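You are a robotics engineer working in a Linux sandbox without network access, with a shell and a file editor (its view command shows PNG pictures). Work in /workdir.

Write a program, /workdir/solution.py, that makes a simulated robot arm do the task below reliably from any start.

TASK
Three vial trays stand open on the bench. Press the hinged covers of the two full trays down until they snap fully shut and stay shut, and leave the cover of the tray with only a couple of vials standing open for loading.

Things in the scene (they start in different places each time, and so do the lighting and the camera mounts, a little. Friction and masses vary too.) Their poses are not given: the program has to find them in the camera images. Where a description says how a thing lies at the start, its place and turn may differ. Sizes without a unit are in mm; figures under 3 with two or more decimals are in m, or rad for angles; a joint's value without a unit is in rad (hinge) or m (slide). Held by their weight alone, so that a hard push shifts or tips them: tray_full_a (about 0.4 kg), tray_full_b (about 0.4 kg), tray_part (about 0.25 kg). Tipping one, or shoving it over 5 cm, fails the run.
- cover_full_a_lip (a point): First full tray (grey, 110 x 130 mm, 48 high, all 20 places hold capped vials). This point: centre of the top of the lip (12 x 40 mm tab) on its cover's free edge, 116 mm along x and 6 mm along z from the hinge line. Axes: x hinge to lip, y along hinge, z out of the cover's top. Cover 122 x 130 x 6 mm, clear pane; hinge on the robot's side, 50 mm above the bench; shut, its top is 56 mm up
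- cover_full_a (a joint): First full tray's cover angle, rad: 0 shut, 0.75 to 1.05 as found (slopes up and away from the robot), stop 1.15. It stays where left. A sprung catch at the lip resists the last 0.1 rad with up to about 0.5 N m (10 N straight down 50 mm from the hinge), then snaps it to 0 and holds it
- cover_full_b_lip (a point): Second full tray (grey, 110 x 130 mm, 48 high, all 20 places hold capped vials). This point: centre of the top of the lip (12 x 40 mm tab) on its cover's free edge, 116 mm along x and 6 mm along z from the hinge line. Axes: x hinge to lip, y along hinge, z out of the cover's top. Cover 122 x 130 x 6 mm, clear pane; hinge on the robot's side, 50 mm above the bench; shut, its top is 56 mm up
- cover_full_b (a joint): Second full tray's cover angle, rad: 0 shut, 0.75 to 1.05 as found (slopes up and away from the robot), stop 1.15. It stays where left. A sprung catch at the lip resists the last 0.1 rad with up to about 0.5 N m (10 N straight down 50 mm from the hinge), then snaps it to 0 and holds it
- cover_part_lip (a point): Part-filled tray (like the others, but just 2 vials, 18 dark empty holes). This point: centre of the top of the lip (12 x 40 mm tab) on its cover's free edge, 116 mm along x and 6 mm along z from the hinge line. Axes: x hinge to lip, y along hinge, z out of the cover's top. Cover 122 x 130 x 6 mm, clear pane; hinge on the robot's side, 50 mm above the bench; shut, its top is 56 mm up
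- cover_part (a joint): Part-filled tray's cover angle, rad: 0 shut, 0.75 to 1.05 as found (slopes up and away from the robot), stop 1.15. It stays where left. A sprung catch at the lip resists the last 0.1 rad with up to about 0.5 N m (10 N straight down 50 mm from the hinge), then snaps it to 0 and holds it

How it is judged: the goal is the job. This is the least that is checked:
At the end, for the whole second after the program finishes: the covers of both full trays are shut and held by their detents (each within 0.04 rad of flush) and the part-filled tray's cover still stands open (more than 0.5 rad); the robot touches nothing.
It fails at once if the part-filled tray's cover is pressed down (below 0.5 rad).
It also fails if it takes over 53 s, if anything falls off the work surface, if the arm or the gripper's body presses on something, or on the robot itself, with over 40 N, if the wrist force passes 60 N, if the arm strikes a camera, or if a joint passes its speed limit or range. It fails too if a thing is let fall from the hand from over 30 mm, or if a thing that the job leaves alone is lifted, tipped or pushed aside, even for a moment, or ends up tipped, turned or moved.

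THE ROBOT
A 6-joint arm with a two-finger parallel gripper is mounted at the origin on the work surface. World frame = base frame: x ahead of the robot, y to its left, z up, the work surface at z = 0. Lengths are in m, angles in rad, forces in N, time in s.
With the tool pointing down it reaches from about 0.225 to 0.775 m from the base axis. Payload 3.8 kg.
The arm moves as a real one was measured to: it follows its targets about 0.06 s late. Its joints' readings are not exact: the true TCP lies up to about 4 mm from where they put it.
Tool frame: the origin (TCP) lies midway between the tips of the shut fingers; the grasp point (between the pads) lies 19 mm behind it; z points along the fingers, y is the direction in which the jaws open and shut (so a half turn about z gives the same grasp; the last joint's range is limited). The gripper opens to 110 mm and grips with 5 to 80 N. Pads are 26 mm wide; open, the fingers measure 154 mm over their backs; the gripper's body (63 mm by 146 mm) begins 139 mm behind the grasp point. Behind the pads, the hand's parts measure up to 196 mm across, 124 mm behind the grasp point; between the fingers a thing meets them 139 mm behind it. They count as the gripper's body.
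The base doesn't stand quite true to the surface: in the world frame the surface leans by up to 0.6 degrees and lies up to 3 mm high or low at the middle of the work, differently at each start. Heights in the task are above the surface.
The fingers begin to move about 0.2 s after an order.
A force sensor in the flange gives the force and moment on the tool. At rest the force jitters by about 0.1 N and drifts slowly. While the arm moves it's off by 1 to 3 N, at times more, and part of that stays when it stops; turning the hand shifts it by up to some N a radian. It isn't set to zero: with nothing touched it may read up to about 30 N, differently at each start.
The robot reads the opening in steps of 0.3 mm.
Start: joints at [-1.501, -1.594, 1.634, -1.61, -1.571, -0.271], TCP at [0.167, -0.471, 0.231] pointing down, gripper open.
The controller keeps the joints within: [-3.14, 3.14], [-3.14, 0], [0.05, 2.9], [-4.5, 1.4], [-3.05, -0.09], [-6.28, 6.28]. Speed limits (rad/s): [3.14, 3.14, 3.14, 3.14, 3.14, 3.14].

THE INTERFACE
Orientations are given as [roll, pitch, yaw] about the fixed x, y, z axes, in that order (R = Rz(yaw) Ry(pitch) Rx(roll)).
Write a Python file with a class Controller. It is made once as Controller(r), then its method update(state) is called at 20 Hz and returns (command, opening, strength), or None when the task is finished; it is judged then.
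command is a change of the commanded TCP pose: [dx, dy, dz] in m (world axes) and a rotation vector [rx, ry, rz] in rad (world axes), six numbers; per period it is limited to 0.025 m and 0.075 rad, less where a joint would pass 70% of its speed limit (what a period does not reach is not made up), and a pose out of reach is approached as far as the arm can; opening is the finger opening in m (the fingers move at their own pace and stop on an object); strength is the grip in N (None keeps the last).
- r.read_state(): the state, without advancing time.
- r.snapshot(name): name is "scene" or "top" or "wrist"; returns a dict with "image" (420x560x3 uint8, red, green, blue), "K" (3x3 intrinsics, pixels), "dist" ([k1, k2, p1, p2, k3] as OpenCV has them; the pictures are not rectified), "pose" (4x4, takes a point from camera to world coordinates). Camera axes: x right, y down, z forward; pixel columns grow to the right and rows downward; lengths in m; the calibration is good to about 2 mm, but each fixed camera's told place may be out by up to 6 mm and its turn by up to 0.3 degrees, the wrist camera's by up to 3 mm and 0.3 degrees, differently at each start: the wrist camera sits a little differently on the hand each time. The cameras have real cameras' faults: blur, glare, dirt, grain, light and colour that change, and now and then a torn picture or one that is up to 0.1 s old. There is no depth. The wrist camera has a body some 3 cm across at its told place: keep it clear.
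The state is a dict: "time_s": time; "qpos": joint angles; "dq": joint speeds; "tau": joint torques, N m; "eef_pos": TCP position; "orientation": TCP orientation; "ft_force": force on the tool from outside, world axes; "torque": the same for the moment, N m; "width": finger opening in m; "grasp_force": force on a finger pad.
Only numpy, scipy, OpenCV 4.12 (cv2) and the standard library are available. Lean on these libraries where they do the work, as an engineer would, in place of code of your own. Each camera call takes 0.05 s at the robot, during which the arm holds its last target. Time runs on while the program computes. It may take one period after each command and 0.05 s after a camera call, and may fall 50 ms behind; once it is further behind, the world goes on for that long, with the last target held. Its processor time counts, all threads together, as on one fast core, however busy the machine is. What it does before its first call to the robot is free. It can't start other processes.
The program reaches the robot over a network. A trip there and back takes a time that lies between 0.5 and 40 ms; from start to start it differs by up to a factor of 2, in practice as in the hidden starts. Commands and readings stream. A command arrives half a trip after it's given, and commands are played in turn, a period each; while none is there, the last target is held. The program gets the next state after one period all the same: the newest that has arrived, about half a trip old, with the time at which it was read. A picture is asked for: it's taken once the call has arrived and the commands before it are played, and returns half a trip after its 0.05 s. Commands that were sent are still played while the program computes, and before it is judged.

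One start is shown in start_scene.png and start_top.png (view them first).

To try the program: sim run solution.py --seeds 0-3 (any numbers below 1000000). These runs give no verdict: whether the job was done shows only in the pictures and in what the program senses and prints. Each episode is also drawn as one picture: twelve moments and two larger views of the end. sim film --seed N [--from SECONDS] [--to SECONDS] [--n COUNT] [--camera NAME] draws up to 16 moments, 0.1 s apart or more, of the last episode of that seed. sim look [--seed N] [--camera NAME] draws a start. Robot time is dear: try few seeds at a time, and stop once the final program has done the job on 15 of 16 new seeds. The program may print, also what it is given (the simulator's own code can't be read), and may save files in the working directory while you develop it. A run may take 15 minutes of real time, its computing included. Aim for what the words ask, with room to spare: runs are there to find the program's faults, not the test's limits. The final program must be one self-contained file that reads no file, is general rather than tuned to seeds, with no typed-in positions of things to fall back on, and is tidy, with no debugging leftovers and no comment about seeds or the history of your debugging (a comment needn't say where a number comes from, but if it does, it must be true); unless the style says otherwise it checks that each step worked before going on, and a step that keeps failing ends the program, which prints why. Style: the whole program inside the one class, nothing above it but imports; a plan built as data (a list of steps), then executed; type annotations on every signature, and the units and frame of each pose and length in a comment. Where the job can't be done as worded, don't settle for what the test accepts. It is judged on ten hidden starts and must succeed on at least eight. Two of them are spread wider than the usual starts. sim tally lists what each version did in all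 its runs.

View /workdir/start_scene.png

View /workdir/start_top.png

```bash
cd /workdir; ls -la; sim --help; nproc; python3 -c "import cv2,scipy,numpy;print(cv2.__version__,scipy.__version__,numpy.__version__)"
```

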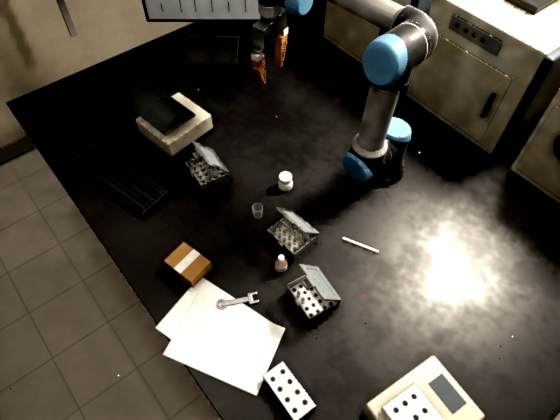

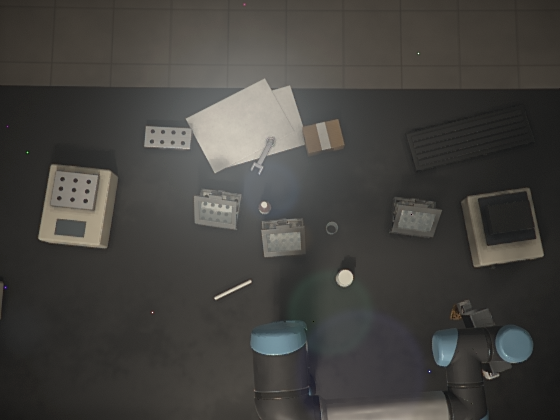

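```text
total 484
drwxr-xr-x  3 agent agent   4096 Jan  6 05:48 .
drwxr-xr-x 23 root  root    4096 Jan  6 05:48 ..
drwxr-xr-x  2 agent agent   4096 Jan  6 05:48 pics
-rw-r--r--  1 agent agent 245909 Jan  1  1970 start_scene.png
-rw-r--r--  1 agent agent 231555 Jan  1  1970 start_top.png
usage: sim [-h] {run,look,film,tally} ...

positional arguments:
  {run,look,film,tally}

options:
  -h, --help            show this help message and exit
4
4.12.0 1.16.1 2.3.5
```

```bash
cd /workdir; sim run --help; sim look --help; sim film --help; for s in 1 2 3 4 5 6; do sim look --seed $s --camera top; done; ls pics; python3 -c "import matplotlib" 
```

```text
usage: sim run [-h] [--seeds SEEDS] [--film] program

positional arguments:
  program

options:
  -h, --help     show this help message and exit
  --seeds SEEDS
  --film
usage: sim look [-h] [--seed SEED] [--camera CAMERA]

options:
  -h, --help       show this help message and exit
  --seed SEED
  --camera CAMERA
usage: sim film [-h] [--seed SEED] [--from START] [--to STOP] [--n N]
                [--camera CAMERA]

options:
  -h, --help       show this help message and exit
  --seed SEED
  --from START
  --to STOP
  --n N
  --camera CAMERA
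picture: /workdir/pics/look_1.png
picture: /workdir/pics/look_2.png
picture: /workdir/pics/look_3.png
picture: /workdir/pics/look_4.png
picture: /workdir/pics/look_5.png
picture: /workdir/pics/look_6.png
look_1.png
look_2.png
look_3.png
look_4.png
look_5.png
look_6.png
Traceback (most recent call last):
  File "<string>", line 1, in <module>
    import matplotlib
ModuleNotFoundError: No module named 'matplotlib'
```

```bash
cd /workdir; python3 -c "
import cv2,numpy as np
im=[cv2.imread(f'pics/look_{i}.png') for i in range(1,7)]
print(im[0].shape)
cv2.imwrite('m.png',np.vstack([np.hstack(im[:3]),np.hstack(im[3:])]))"
```

View /workdir/m.png

```text
(420, 560, 3)
```

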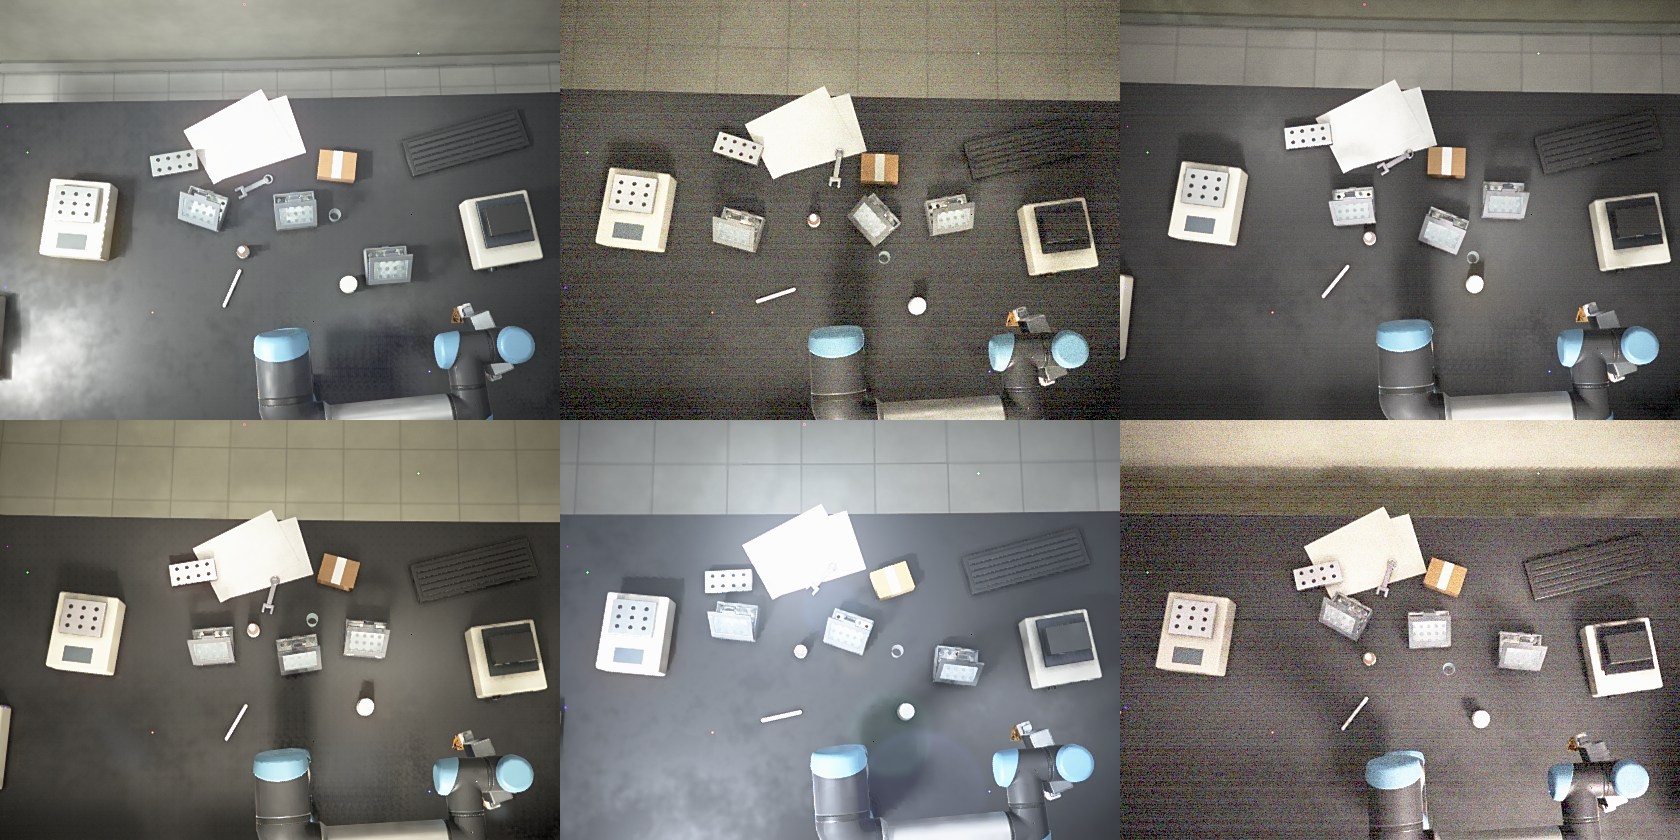

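```bash
cd /workdir; mkdir -p data; cat > probe0.py <<'E'
import numpy as np, pickle, cv2
class Controller:
    def __init__(s,r):
        s.r=r
        np.set_printoptions(precision=4,suppress=True)
        print(r.read_state())
        for n in ['scene','top','wrist']:
            d=r.snapshot(n); print(n,{k:v for k,v in d.items() if k!='image'})
            cv2.imwrite(f'data/p0_{n}.png',d['image'][...,::-1])
    def update(s,st): return None
E
sim run probe0.py --seeds 1; ls data pics
```

```text
seed 1: ran (1.5 s)
  peaks (forces smoothed over 0.04 s; joint_speed as a share of its limit): {'wrist_N': 0.02, 'joint_speed': 0.0}
  printed:
    {'time_s': 0.0, 'qpos': array([-1.5013, -1.5943,  1.6338, -1.6103, -1.5708, -0.2713]), 'dq': array([-0.0006,  0.0007, -0.0032,  0.0003,  0.0036,  0.0025]), 'tau': array([  0.2107, -23.2301, -24.5635,  -2.8293,   0.0253,   0.0125]), 'eef_pos': array([ 0.1671, -0.4712,  0.2311]), 'orientation': array([-3.1416,  0.    ,  1.9116]), 'ft_force': array([  1.7724, -12.4185,  -5.4881]), 'torque': array([-0.1494, -0.0102, -0.0161]), 'grasp_force': 0.0, 'width': 0.11055400000000001}
    scene {'K': array([[472.15,   0.  , 279.5 ],
           [  0.  , 472.15, 209.5 ],
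           [  0.  ,   0.  ,   1.  ]]), 'dist': array([0., 0., 0., 0., 0.]), 'pose': array([[-0.7757,  0.5176, -0.3611,  1.0315],
           [ 0.631 ,  0.6459, -0.4297,  0.6406],
           [ 0.0109, -0.5612, -0.8276,  1.3392],
           [ 0.    ,  0.    ,  0.    ,  1.    ]])}
    top {'K': array([[579.425 ,   0.    , 294.9875],
           [  0.    , 579.425 , 224.9   ],
           [  0.    ,   0.    ,   1.    ]]), 'dist': array([0.0486, 0.    , 0.    , 0.    , 0.    ]), 'pose': array([[-0.0199, -0.9861,  0.1647,  0.2199],
           [-0.9998,  0.0205,  0.0017, -0.0027],
           [-0.005 , -0.1646, -0.9863,  1.8614],
           [ 0.    ,  0.    ,  0.    ,  1.    ]])}
    wrist {'K': array([[424.375 ,   0.    , 271.625 ],
           [  0.    , 424.375 , 191.5625],
           [  0.    ,   0.    ,   1.    ]]), 'dist': array([ 0.16, -0.22,  0.  ,  0.  ,  0.  ]), 'pose': array([[-0.9427, -0.3256, -0.0736,  0.1777],
           [-0.3338,  0.9197,  0.2068, -0.5436],
           [ 0.0003,  0.2195, -0.9756,  0.4515],
           [ 0.    ,  0.    ,  0.    ,  1.    ]])}
1 run
data:
p0_scene.png
p0_top.png
p0_wrist.png

pics:
look_1.png
look_2.png
look_3.png
look_4.png
look_5.png
look_6.png
```

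View /workdir/data/p0_wrist.png

View /workdir/data/p0_scene.png

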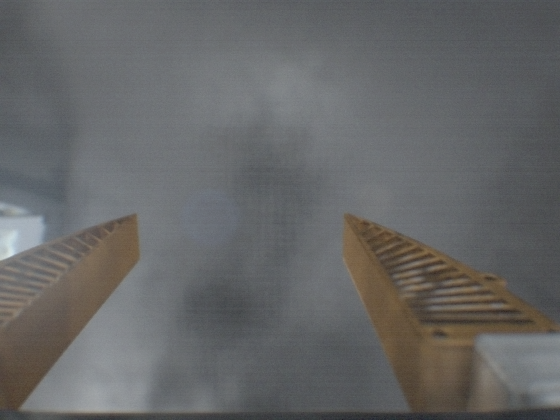

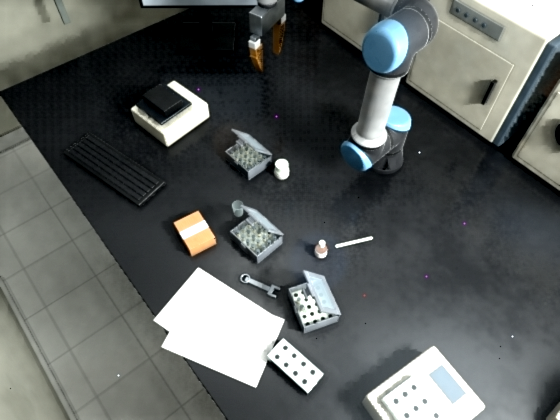

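```bash
cd /workdir; cat > probe1.py <<'E'
import numpy as np, pickle, cv2
from scipy.spatial.transform import Rotation as Ro
class Controller:
    def __init__(s,r):
        s.r=r; s.g=s.run(); s.st=r.read_state(); s.p=s.st['eef_pos'].copy(); s.R=Ro.from_euler('xyz',s.st['orientation']); s.log=[]; s.w=0.11
    def snap(s,n):
        d=s.r.snapshot(n); d['name']=n; d['st']=s.r.read_state(); s.log.append(d); return d
    def move(s,p,R):
        dp=np.array(p)-s.p; dr=(R*s.R.inv()).as_rotvec()
        n=int(max(np.linalg.norm(dp)/0.012,np.linalg.norm(dr)/0.035,6))
        u=np.diff(0.5-0.5*np.cos(np.linspace(0,np.pi,n+1)))
        for k in u: yield (np.r_[dp*k,dr*k],s.w,None)
        s.p=np.array(p); s.R=R
        for k in range(6): yield (np.zeros(6),s.w,None)
        print(s.st['time_s'],s.st['eef_pos']-s.p,s.st['qpos'])
    def run(s):
        for i in range(3):
            t=s.snap('top'); s.snap('scene')
        for px in [(388,265),(295,210),(203,208)]:
            d=t['pose'][:3,:3]@np.linalg.inv(t['K'])@[*px,1]; c=t['pose'][:3,3]+d*(0.06-t['pose'][2,3])/d[2]; print(c)
            R=Ro.from_euler('xyz',[np.pi,0,np.pi])
            yield from s.move([c[0]+0.06,c[1],0.22],R); s.snap('wrist')
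            R=Ro.from_euler('y',0.35)*R
            yield from s.move([c[0]+0.10,c[1],0.21],R); s.snap('wrist')
        s.w=0
        for k in range(30): yield (np.zeros(6),s.w,None)
        s.snap('wrist'); s.snap('scene')
        pickle.dump(s.log,open('data/p1.pk','wb'))
    def update(s,st):
        s.st=st
        return next(s.g,None)
E
sim run probe1.py --seeds 1; python3 -c "
import cv2,numpy as np,pickle
L=pickle.load(open('data/p1.pk','rb'))
im=[d['image'][...,::-1] for d in L[6:]]
cv2.imwrite('m.png',np.vstack([np.hstack(im[0::2]),np.hstack(im[1::2])]))"
```

View /workdir/m.png

```text
seed 1: ran (11.27 s)
  peaks (forces smoothed over 0.04 s; joint_speed as a share of its limit): {'wrist_N': 2.84, 'joint_speed': 0.7}
  printed:
    [ 0.38806343 -0.28673043  0.06      ]
    2.4333 [1.57937477e-05 1.28323508e-05 1.19868417e-06] [-0.823884 -1.515084  1.581564 -1.637292 -1.570776 -0.823932]
    3.3 [ 2.22587552e-05  1.24431152e-05 -5.76440106e-05] [-0.643956 -1.16406   1.15068  -1.273296 -1.77816  -0.614268]
    [ 0.56843846 -0.00071635  0.06      ]
    4.9667 [-1.07452877e-05  1.89326005e-05  2.73471838e-06] [-0.215988 -1.279452  1.301868 -1.593204 -1.5708   -0.216024]
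    5.8333 [-7.03732036e-04 -3.41398411e-05  2.08197896e-04] [-0.173112 -0.797688  0.545976 -0.9813   -1.628616 -0.163224]
    [0.58098974 0.29072787 0.06      ]
    7.4 [-7.39696736e-04 -8.97402885e-06  3.12771415e-04] [ 0.235344 -1.090356  1.036824 -1.524684 -1.572516  0.235332]
    8.2667 [-0.00714176  0.00072719  0.00448147] [ 0.200892 -0.591192  0.143664 -0.872232 -1.52058   0.194352]
seed 1 drawn, picture: /workdir/pics/film_2_1.png
1 run
```

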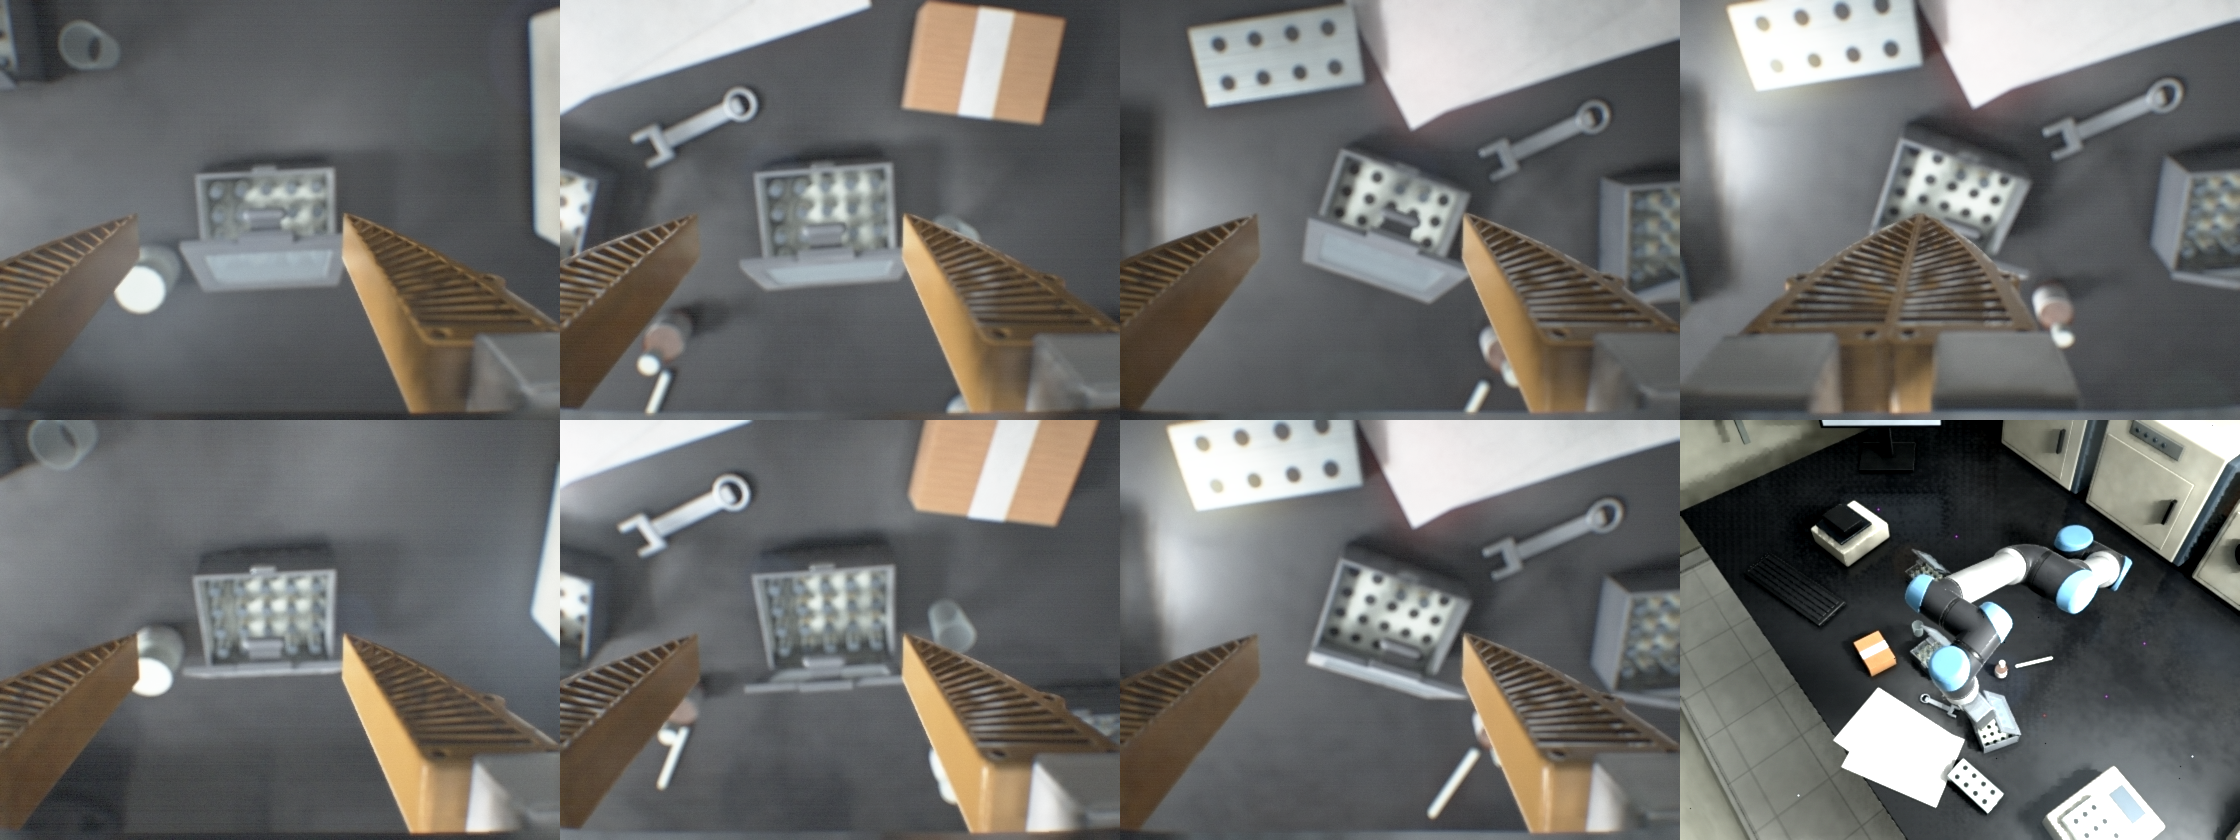

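```bash
cd /workdir; python3 -c "
import cv2,numpy as np,pickle
L=pickle.load(open('data/p1.pk','rb'))
im=[cv2.resize(d['image'][110:310,160:370,::-1],None,fx=3,fy=3,interpolation=cv2.INTER_CUBIC) for d in L[6:12]]
cv2.imwrite('m.png',np.vstack([np.hstack(im[0::2]),np.hstack(im[1::2])]))
t=np.mean([d['image'] for d in L[0:6:2]],0)[140:310,150:440,::-1];s=np.mean([d['image'] for d in L[1:6:2]],0)[110:350,190:370,::-1]
cv2.imwrite('m2.png',np.hstack([cv2.resize(t,(1450,850),interpolation=cv2.INTER_CUBIC),cv2.resize(s,(638,850),interpolation=cv2.INTER_CUBIC)]))
"
```

View /workdir/m.png

View /workdir/m2.png

```text
[ WARN:0@0.187] global loadsave.cpp:1063 imwrite_ Unsupported depth image for selected encoder is fallbacked to CV_8U.
```

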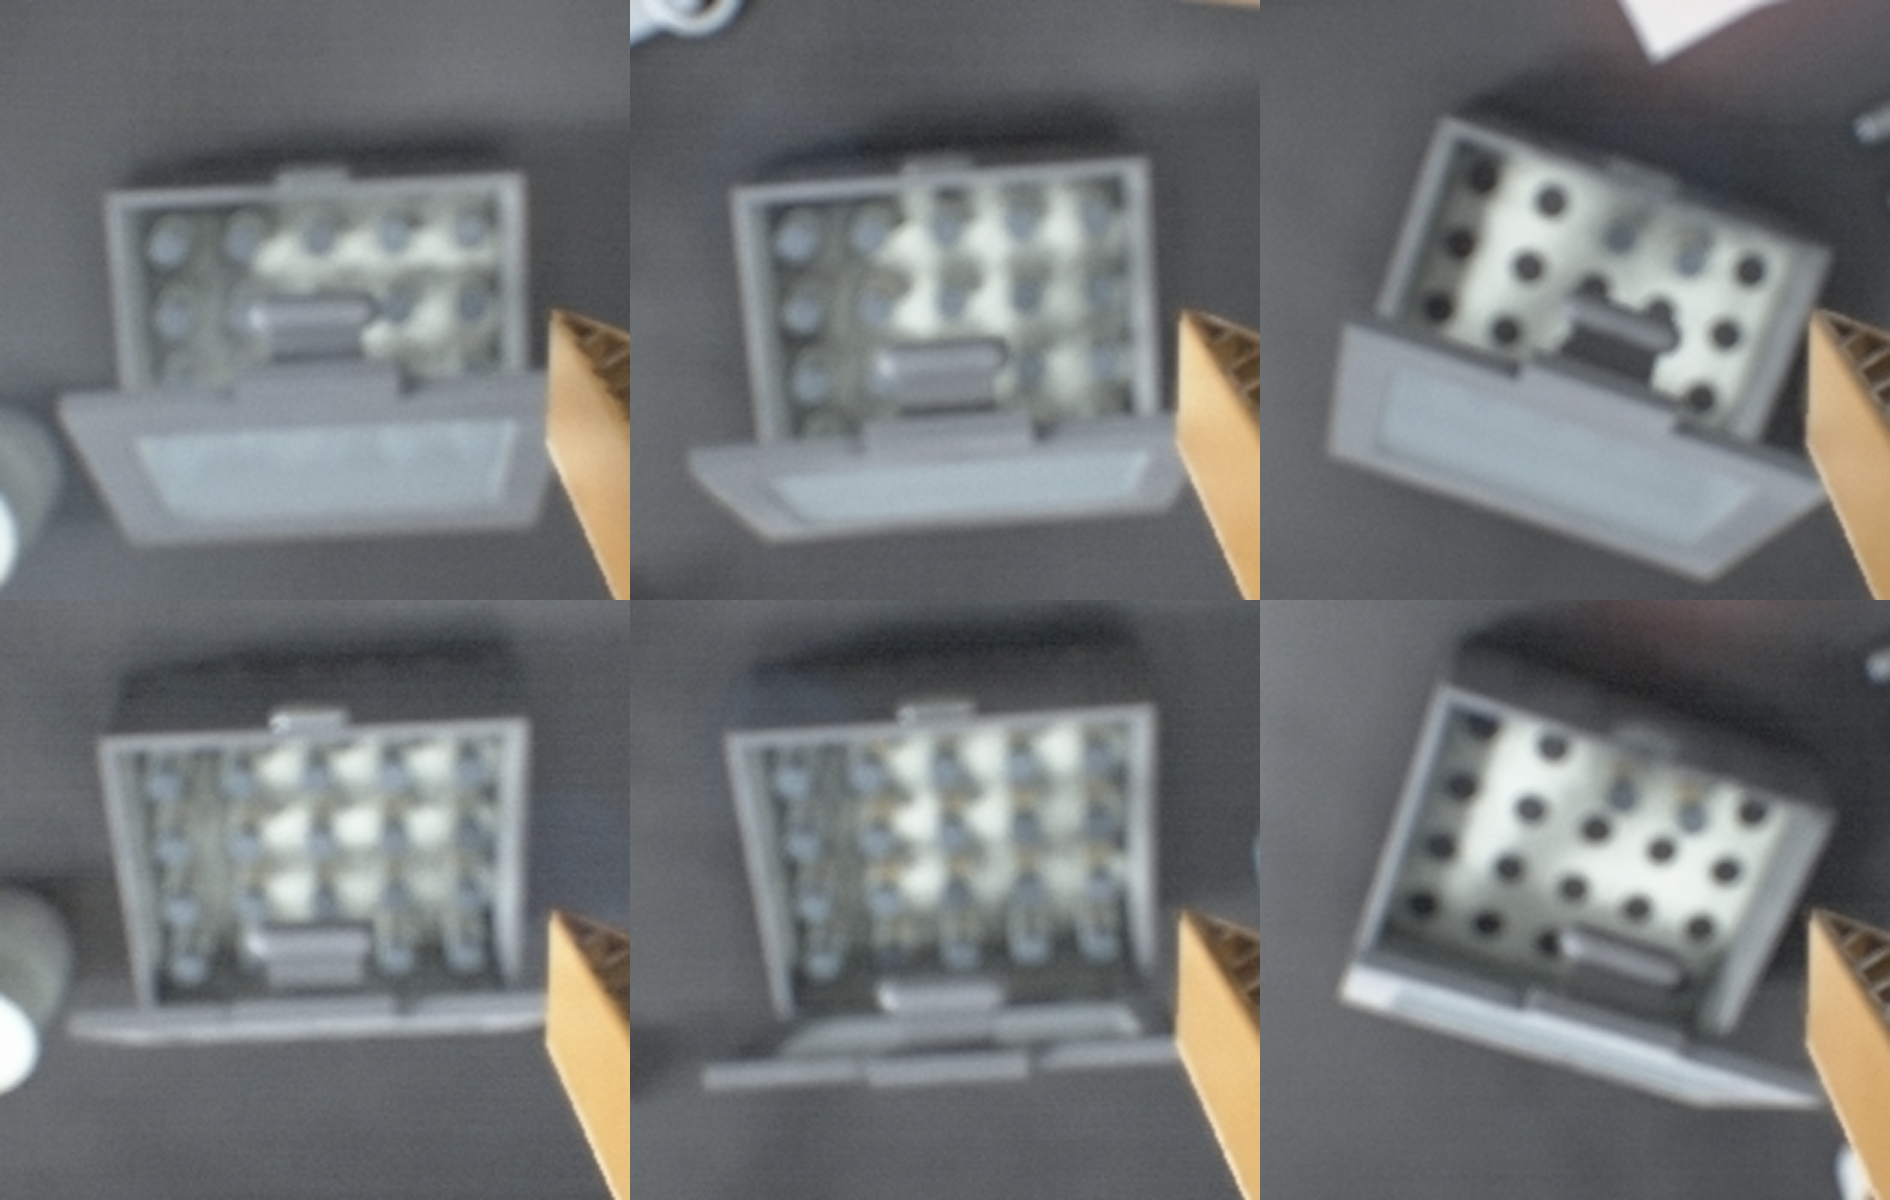

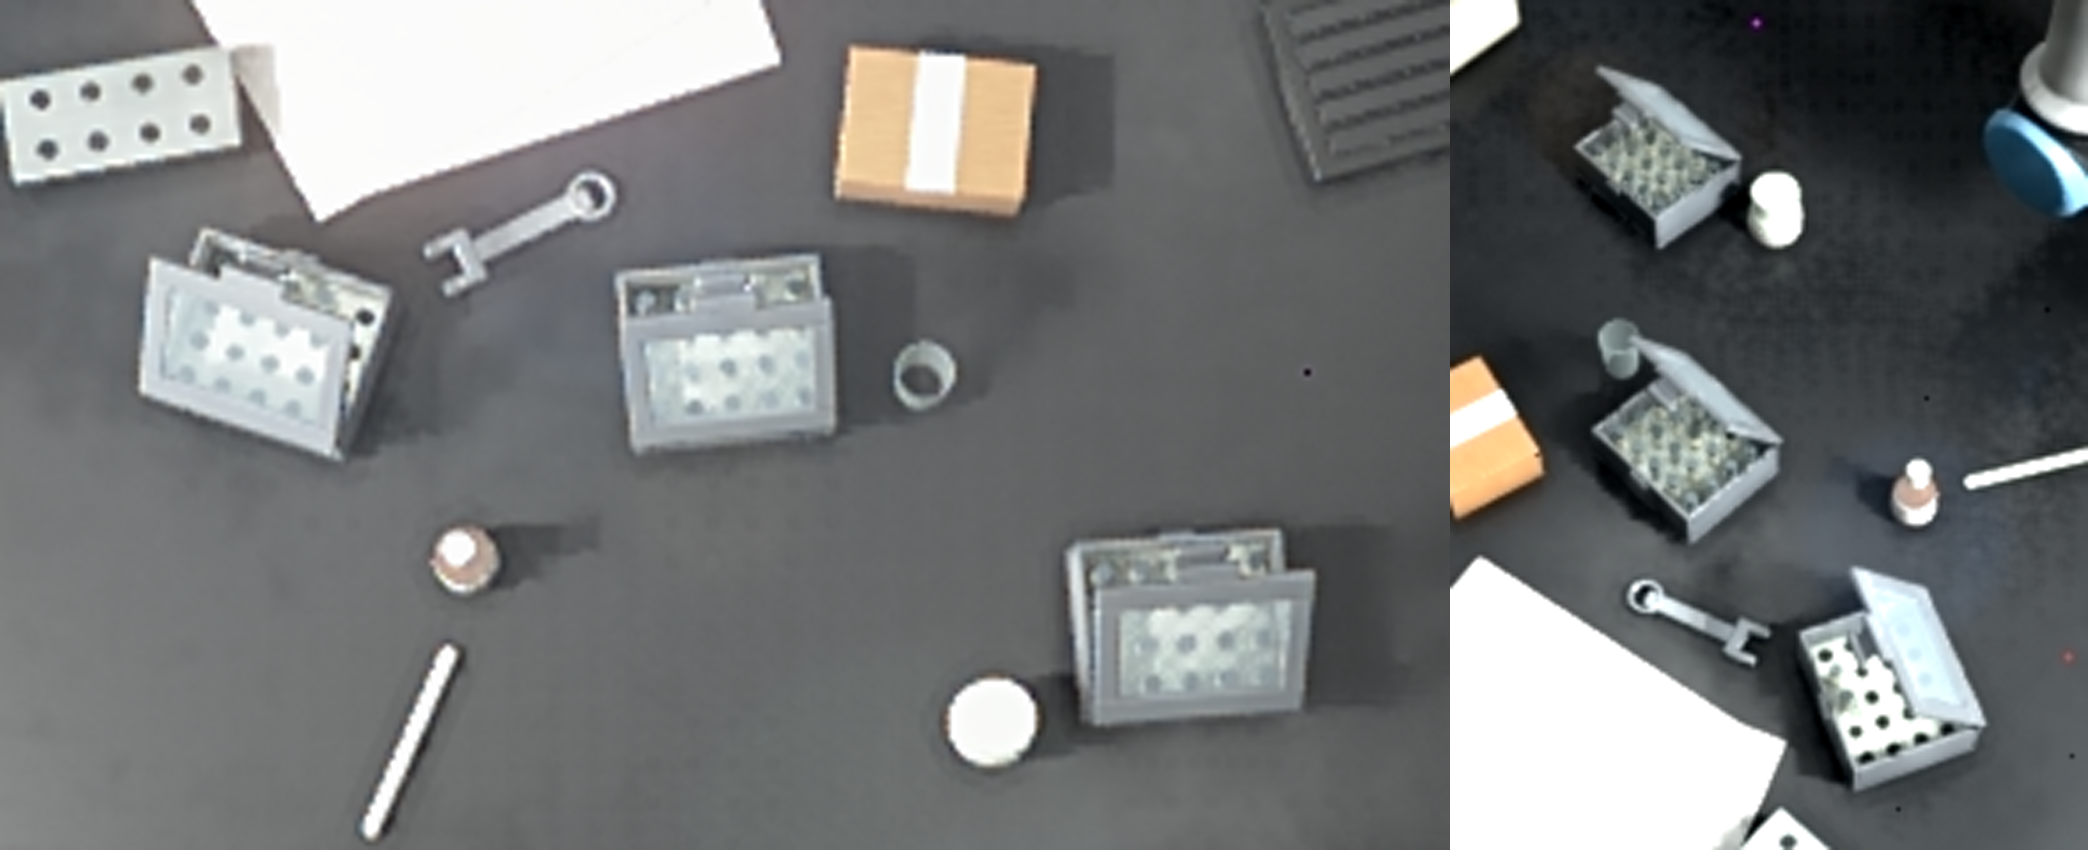

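```bash
cd /workdir; cat > probe2.py <<'E'
import numpy as np, pickle, zlib
class Controller:
    def __init__(s,r):
        L={'top':[],'scene':[]}
        for i in range(5):
            for n in L: L[n].append(r.snapshot(n))
        h=zlib.crc32(L['top'][0]['pose'].tobytes()); print('ID',h)
        pickle.dump(L,open(f'data/f_{h}.pk','wb'))
    def update(s,st): return None
E
sim run probe2.py --seeds 0-19 > o.txt; tail -5 o.txt; awk '/^seed [0-9]+:/{s=$2;sub(":","",s)} /ID/{print "mv data/f_"$2".pk data/fix_"s".pk"}' o.txt | sh; ls data
python3 -c "
import cv2,numpy as np,pickle
im=[np.median([d['image'] for d in pickle.load(open(f'data/fix_{s}.pk','rb'))['scene']],0).astype('u1')[80:380,100:460,::-1] for s in range(20)]
cv2.imwrite('m.png',np.vstack([np.hstack(im[i:i+5]) for i in range(0,20,5)]))
im=[np.median([d['image'] for d in pickle.load(open(f'data/fix_{s}.pk','rb'))['top']],0).astype('u1')[110:330,110:490,::-1] for s in range(20)]
cv2.imwrite('m2.png',np.vstack([np.hstack(im[i:i+5]) for i in range(0,20,5)]))"
```

View /workdir/m.png

View /workdir/m2.png

```text
seed 19: ran (2.07 s)
  peaks (forces smoothed over 0.04 s; joint_speed as a share of its limit): {'wrist_N': 0.03, 'joint_speed': 0.0}
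  printed:
    ID 114985905
20 run
fix_0.pk
fix_1.pk
fix_10.pk
fix_11.pk
fix_12.pk
fix_13.pk
fix_14.pk
fix_15.pk
fix_16.pk
fix_17.pk
fix_18.pk
fix_19.pk
fix_2.pk
fix_3.pk
fix_4.pk
fix_5.pk
fix_6.pk
fix_7.pk
fix_8.pk
fix_9.pk
p0_scene.png
p0_top.png
p0_wrist.png
p1.pk
```

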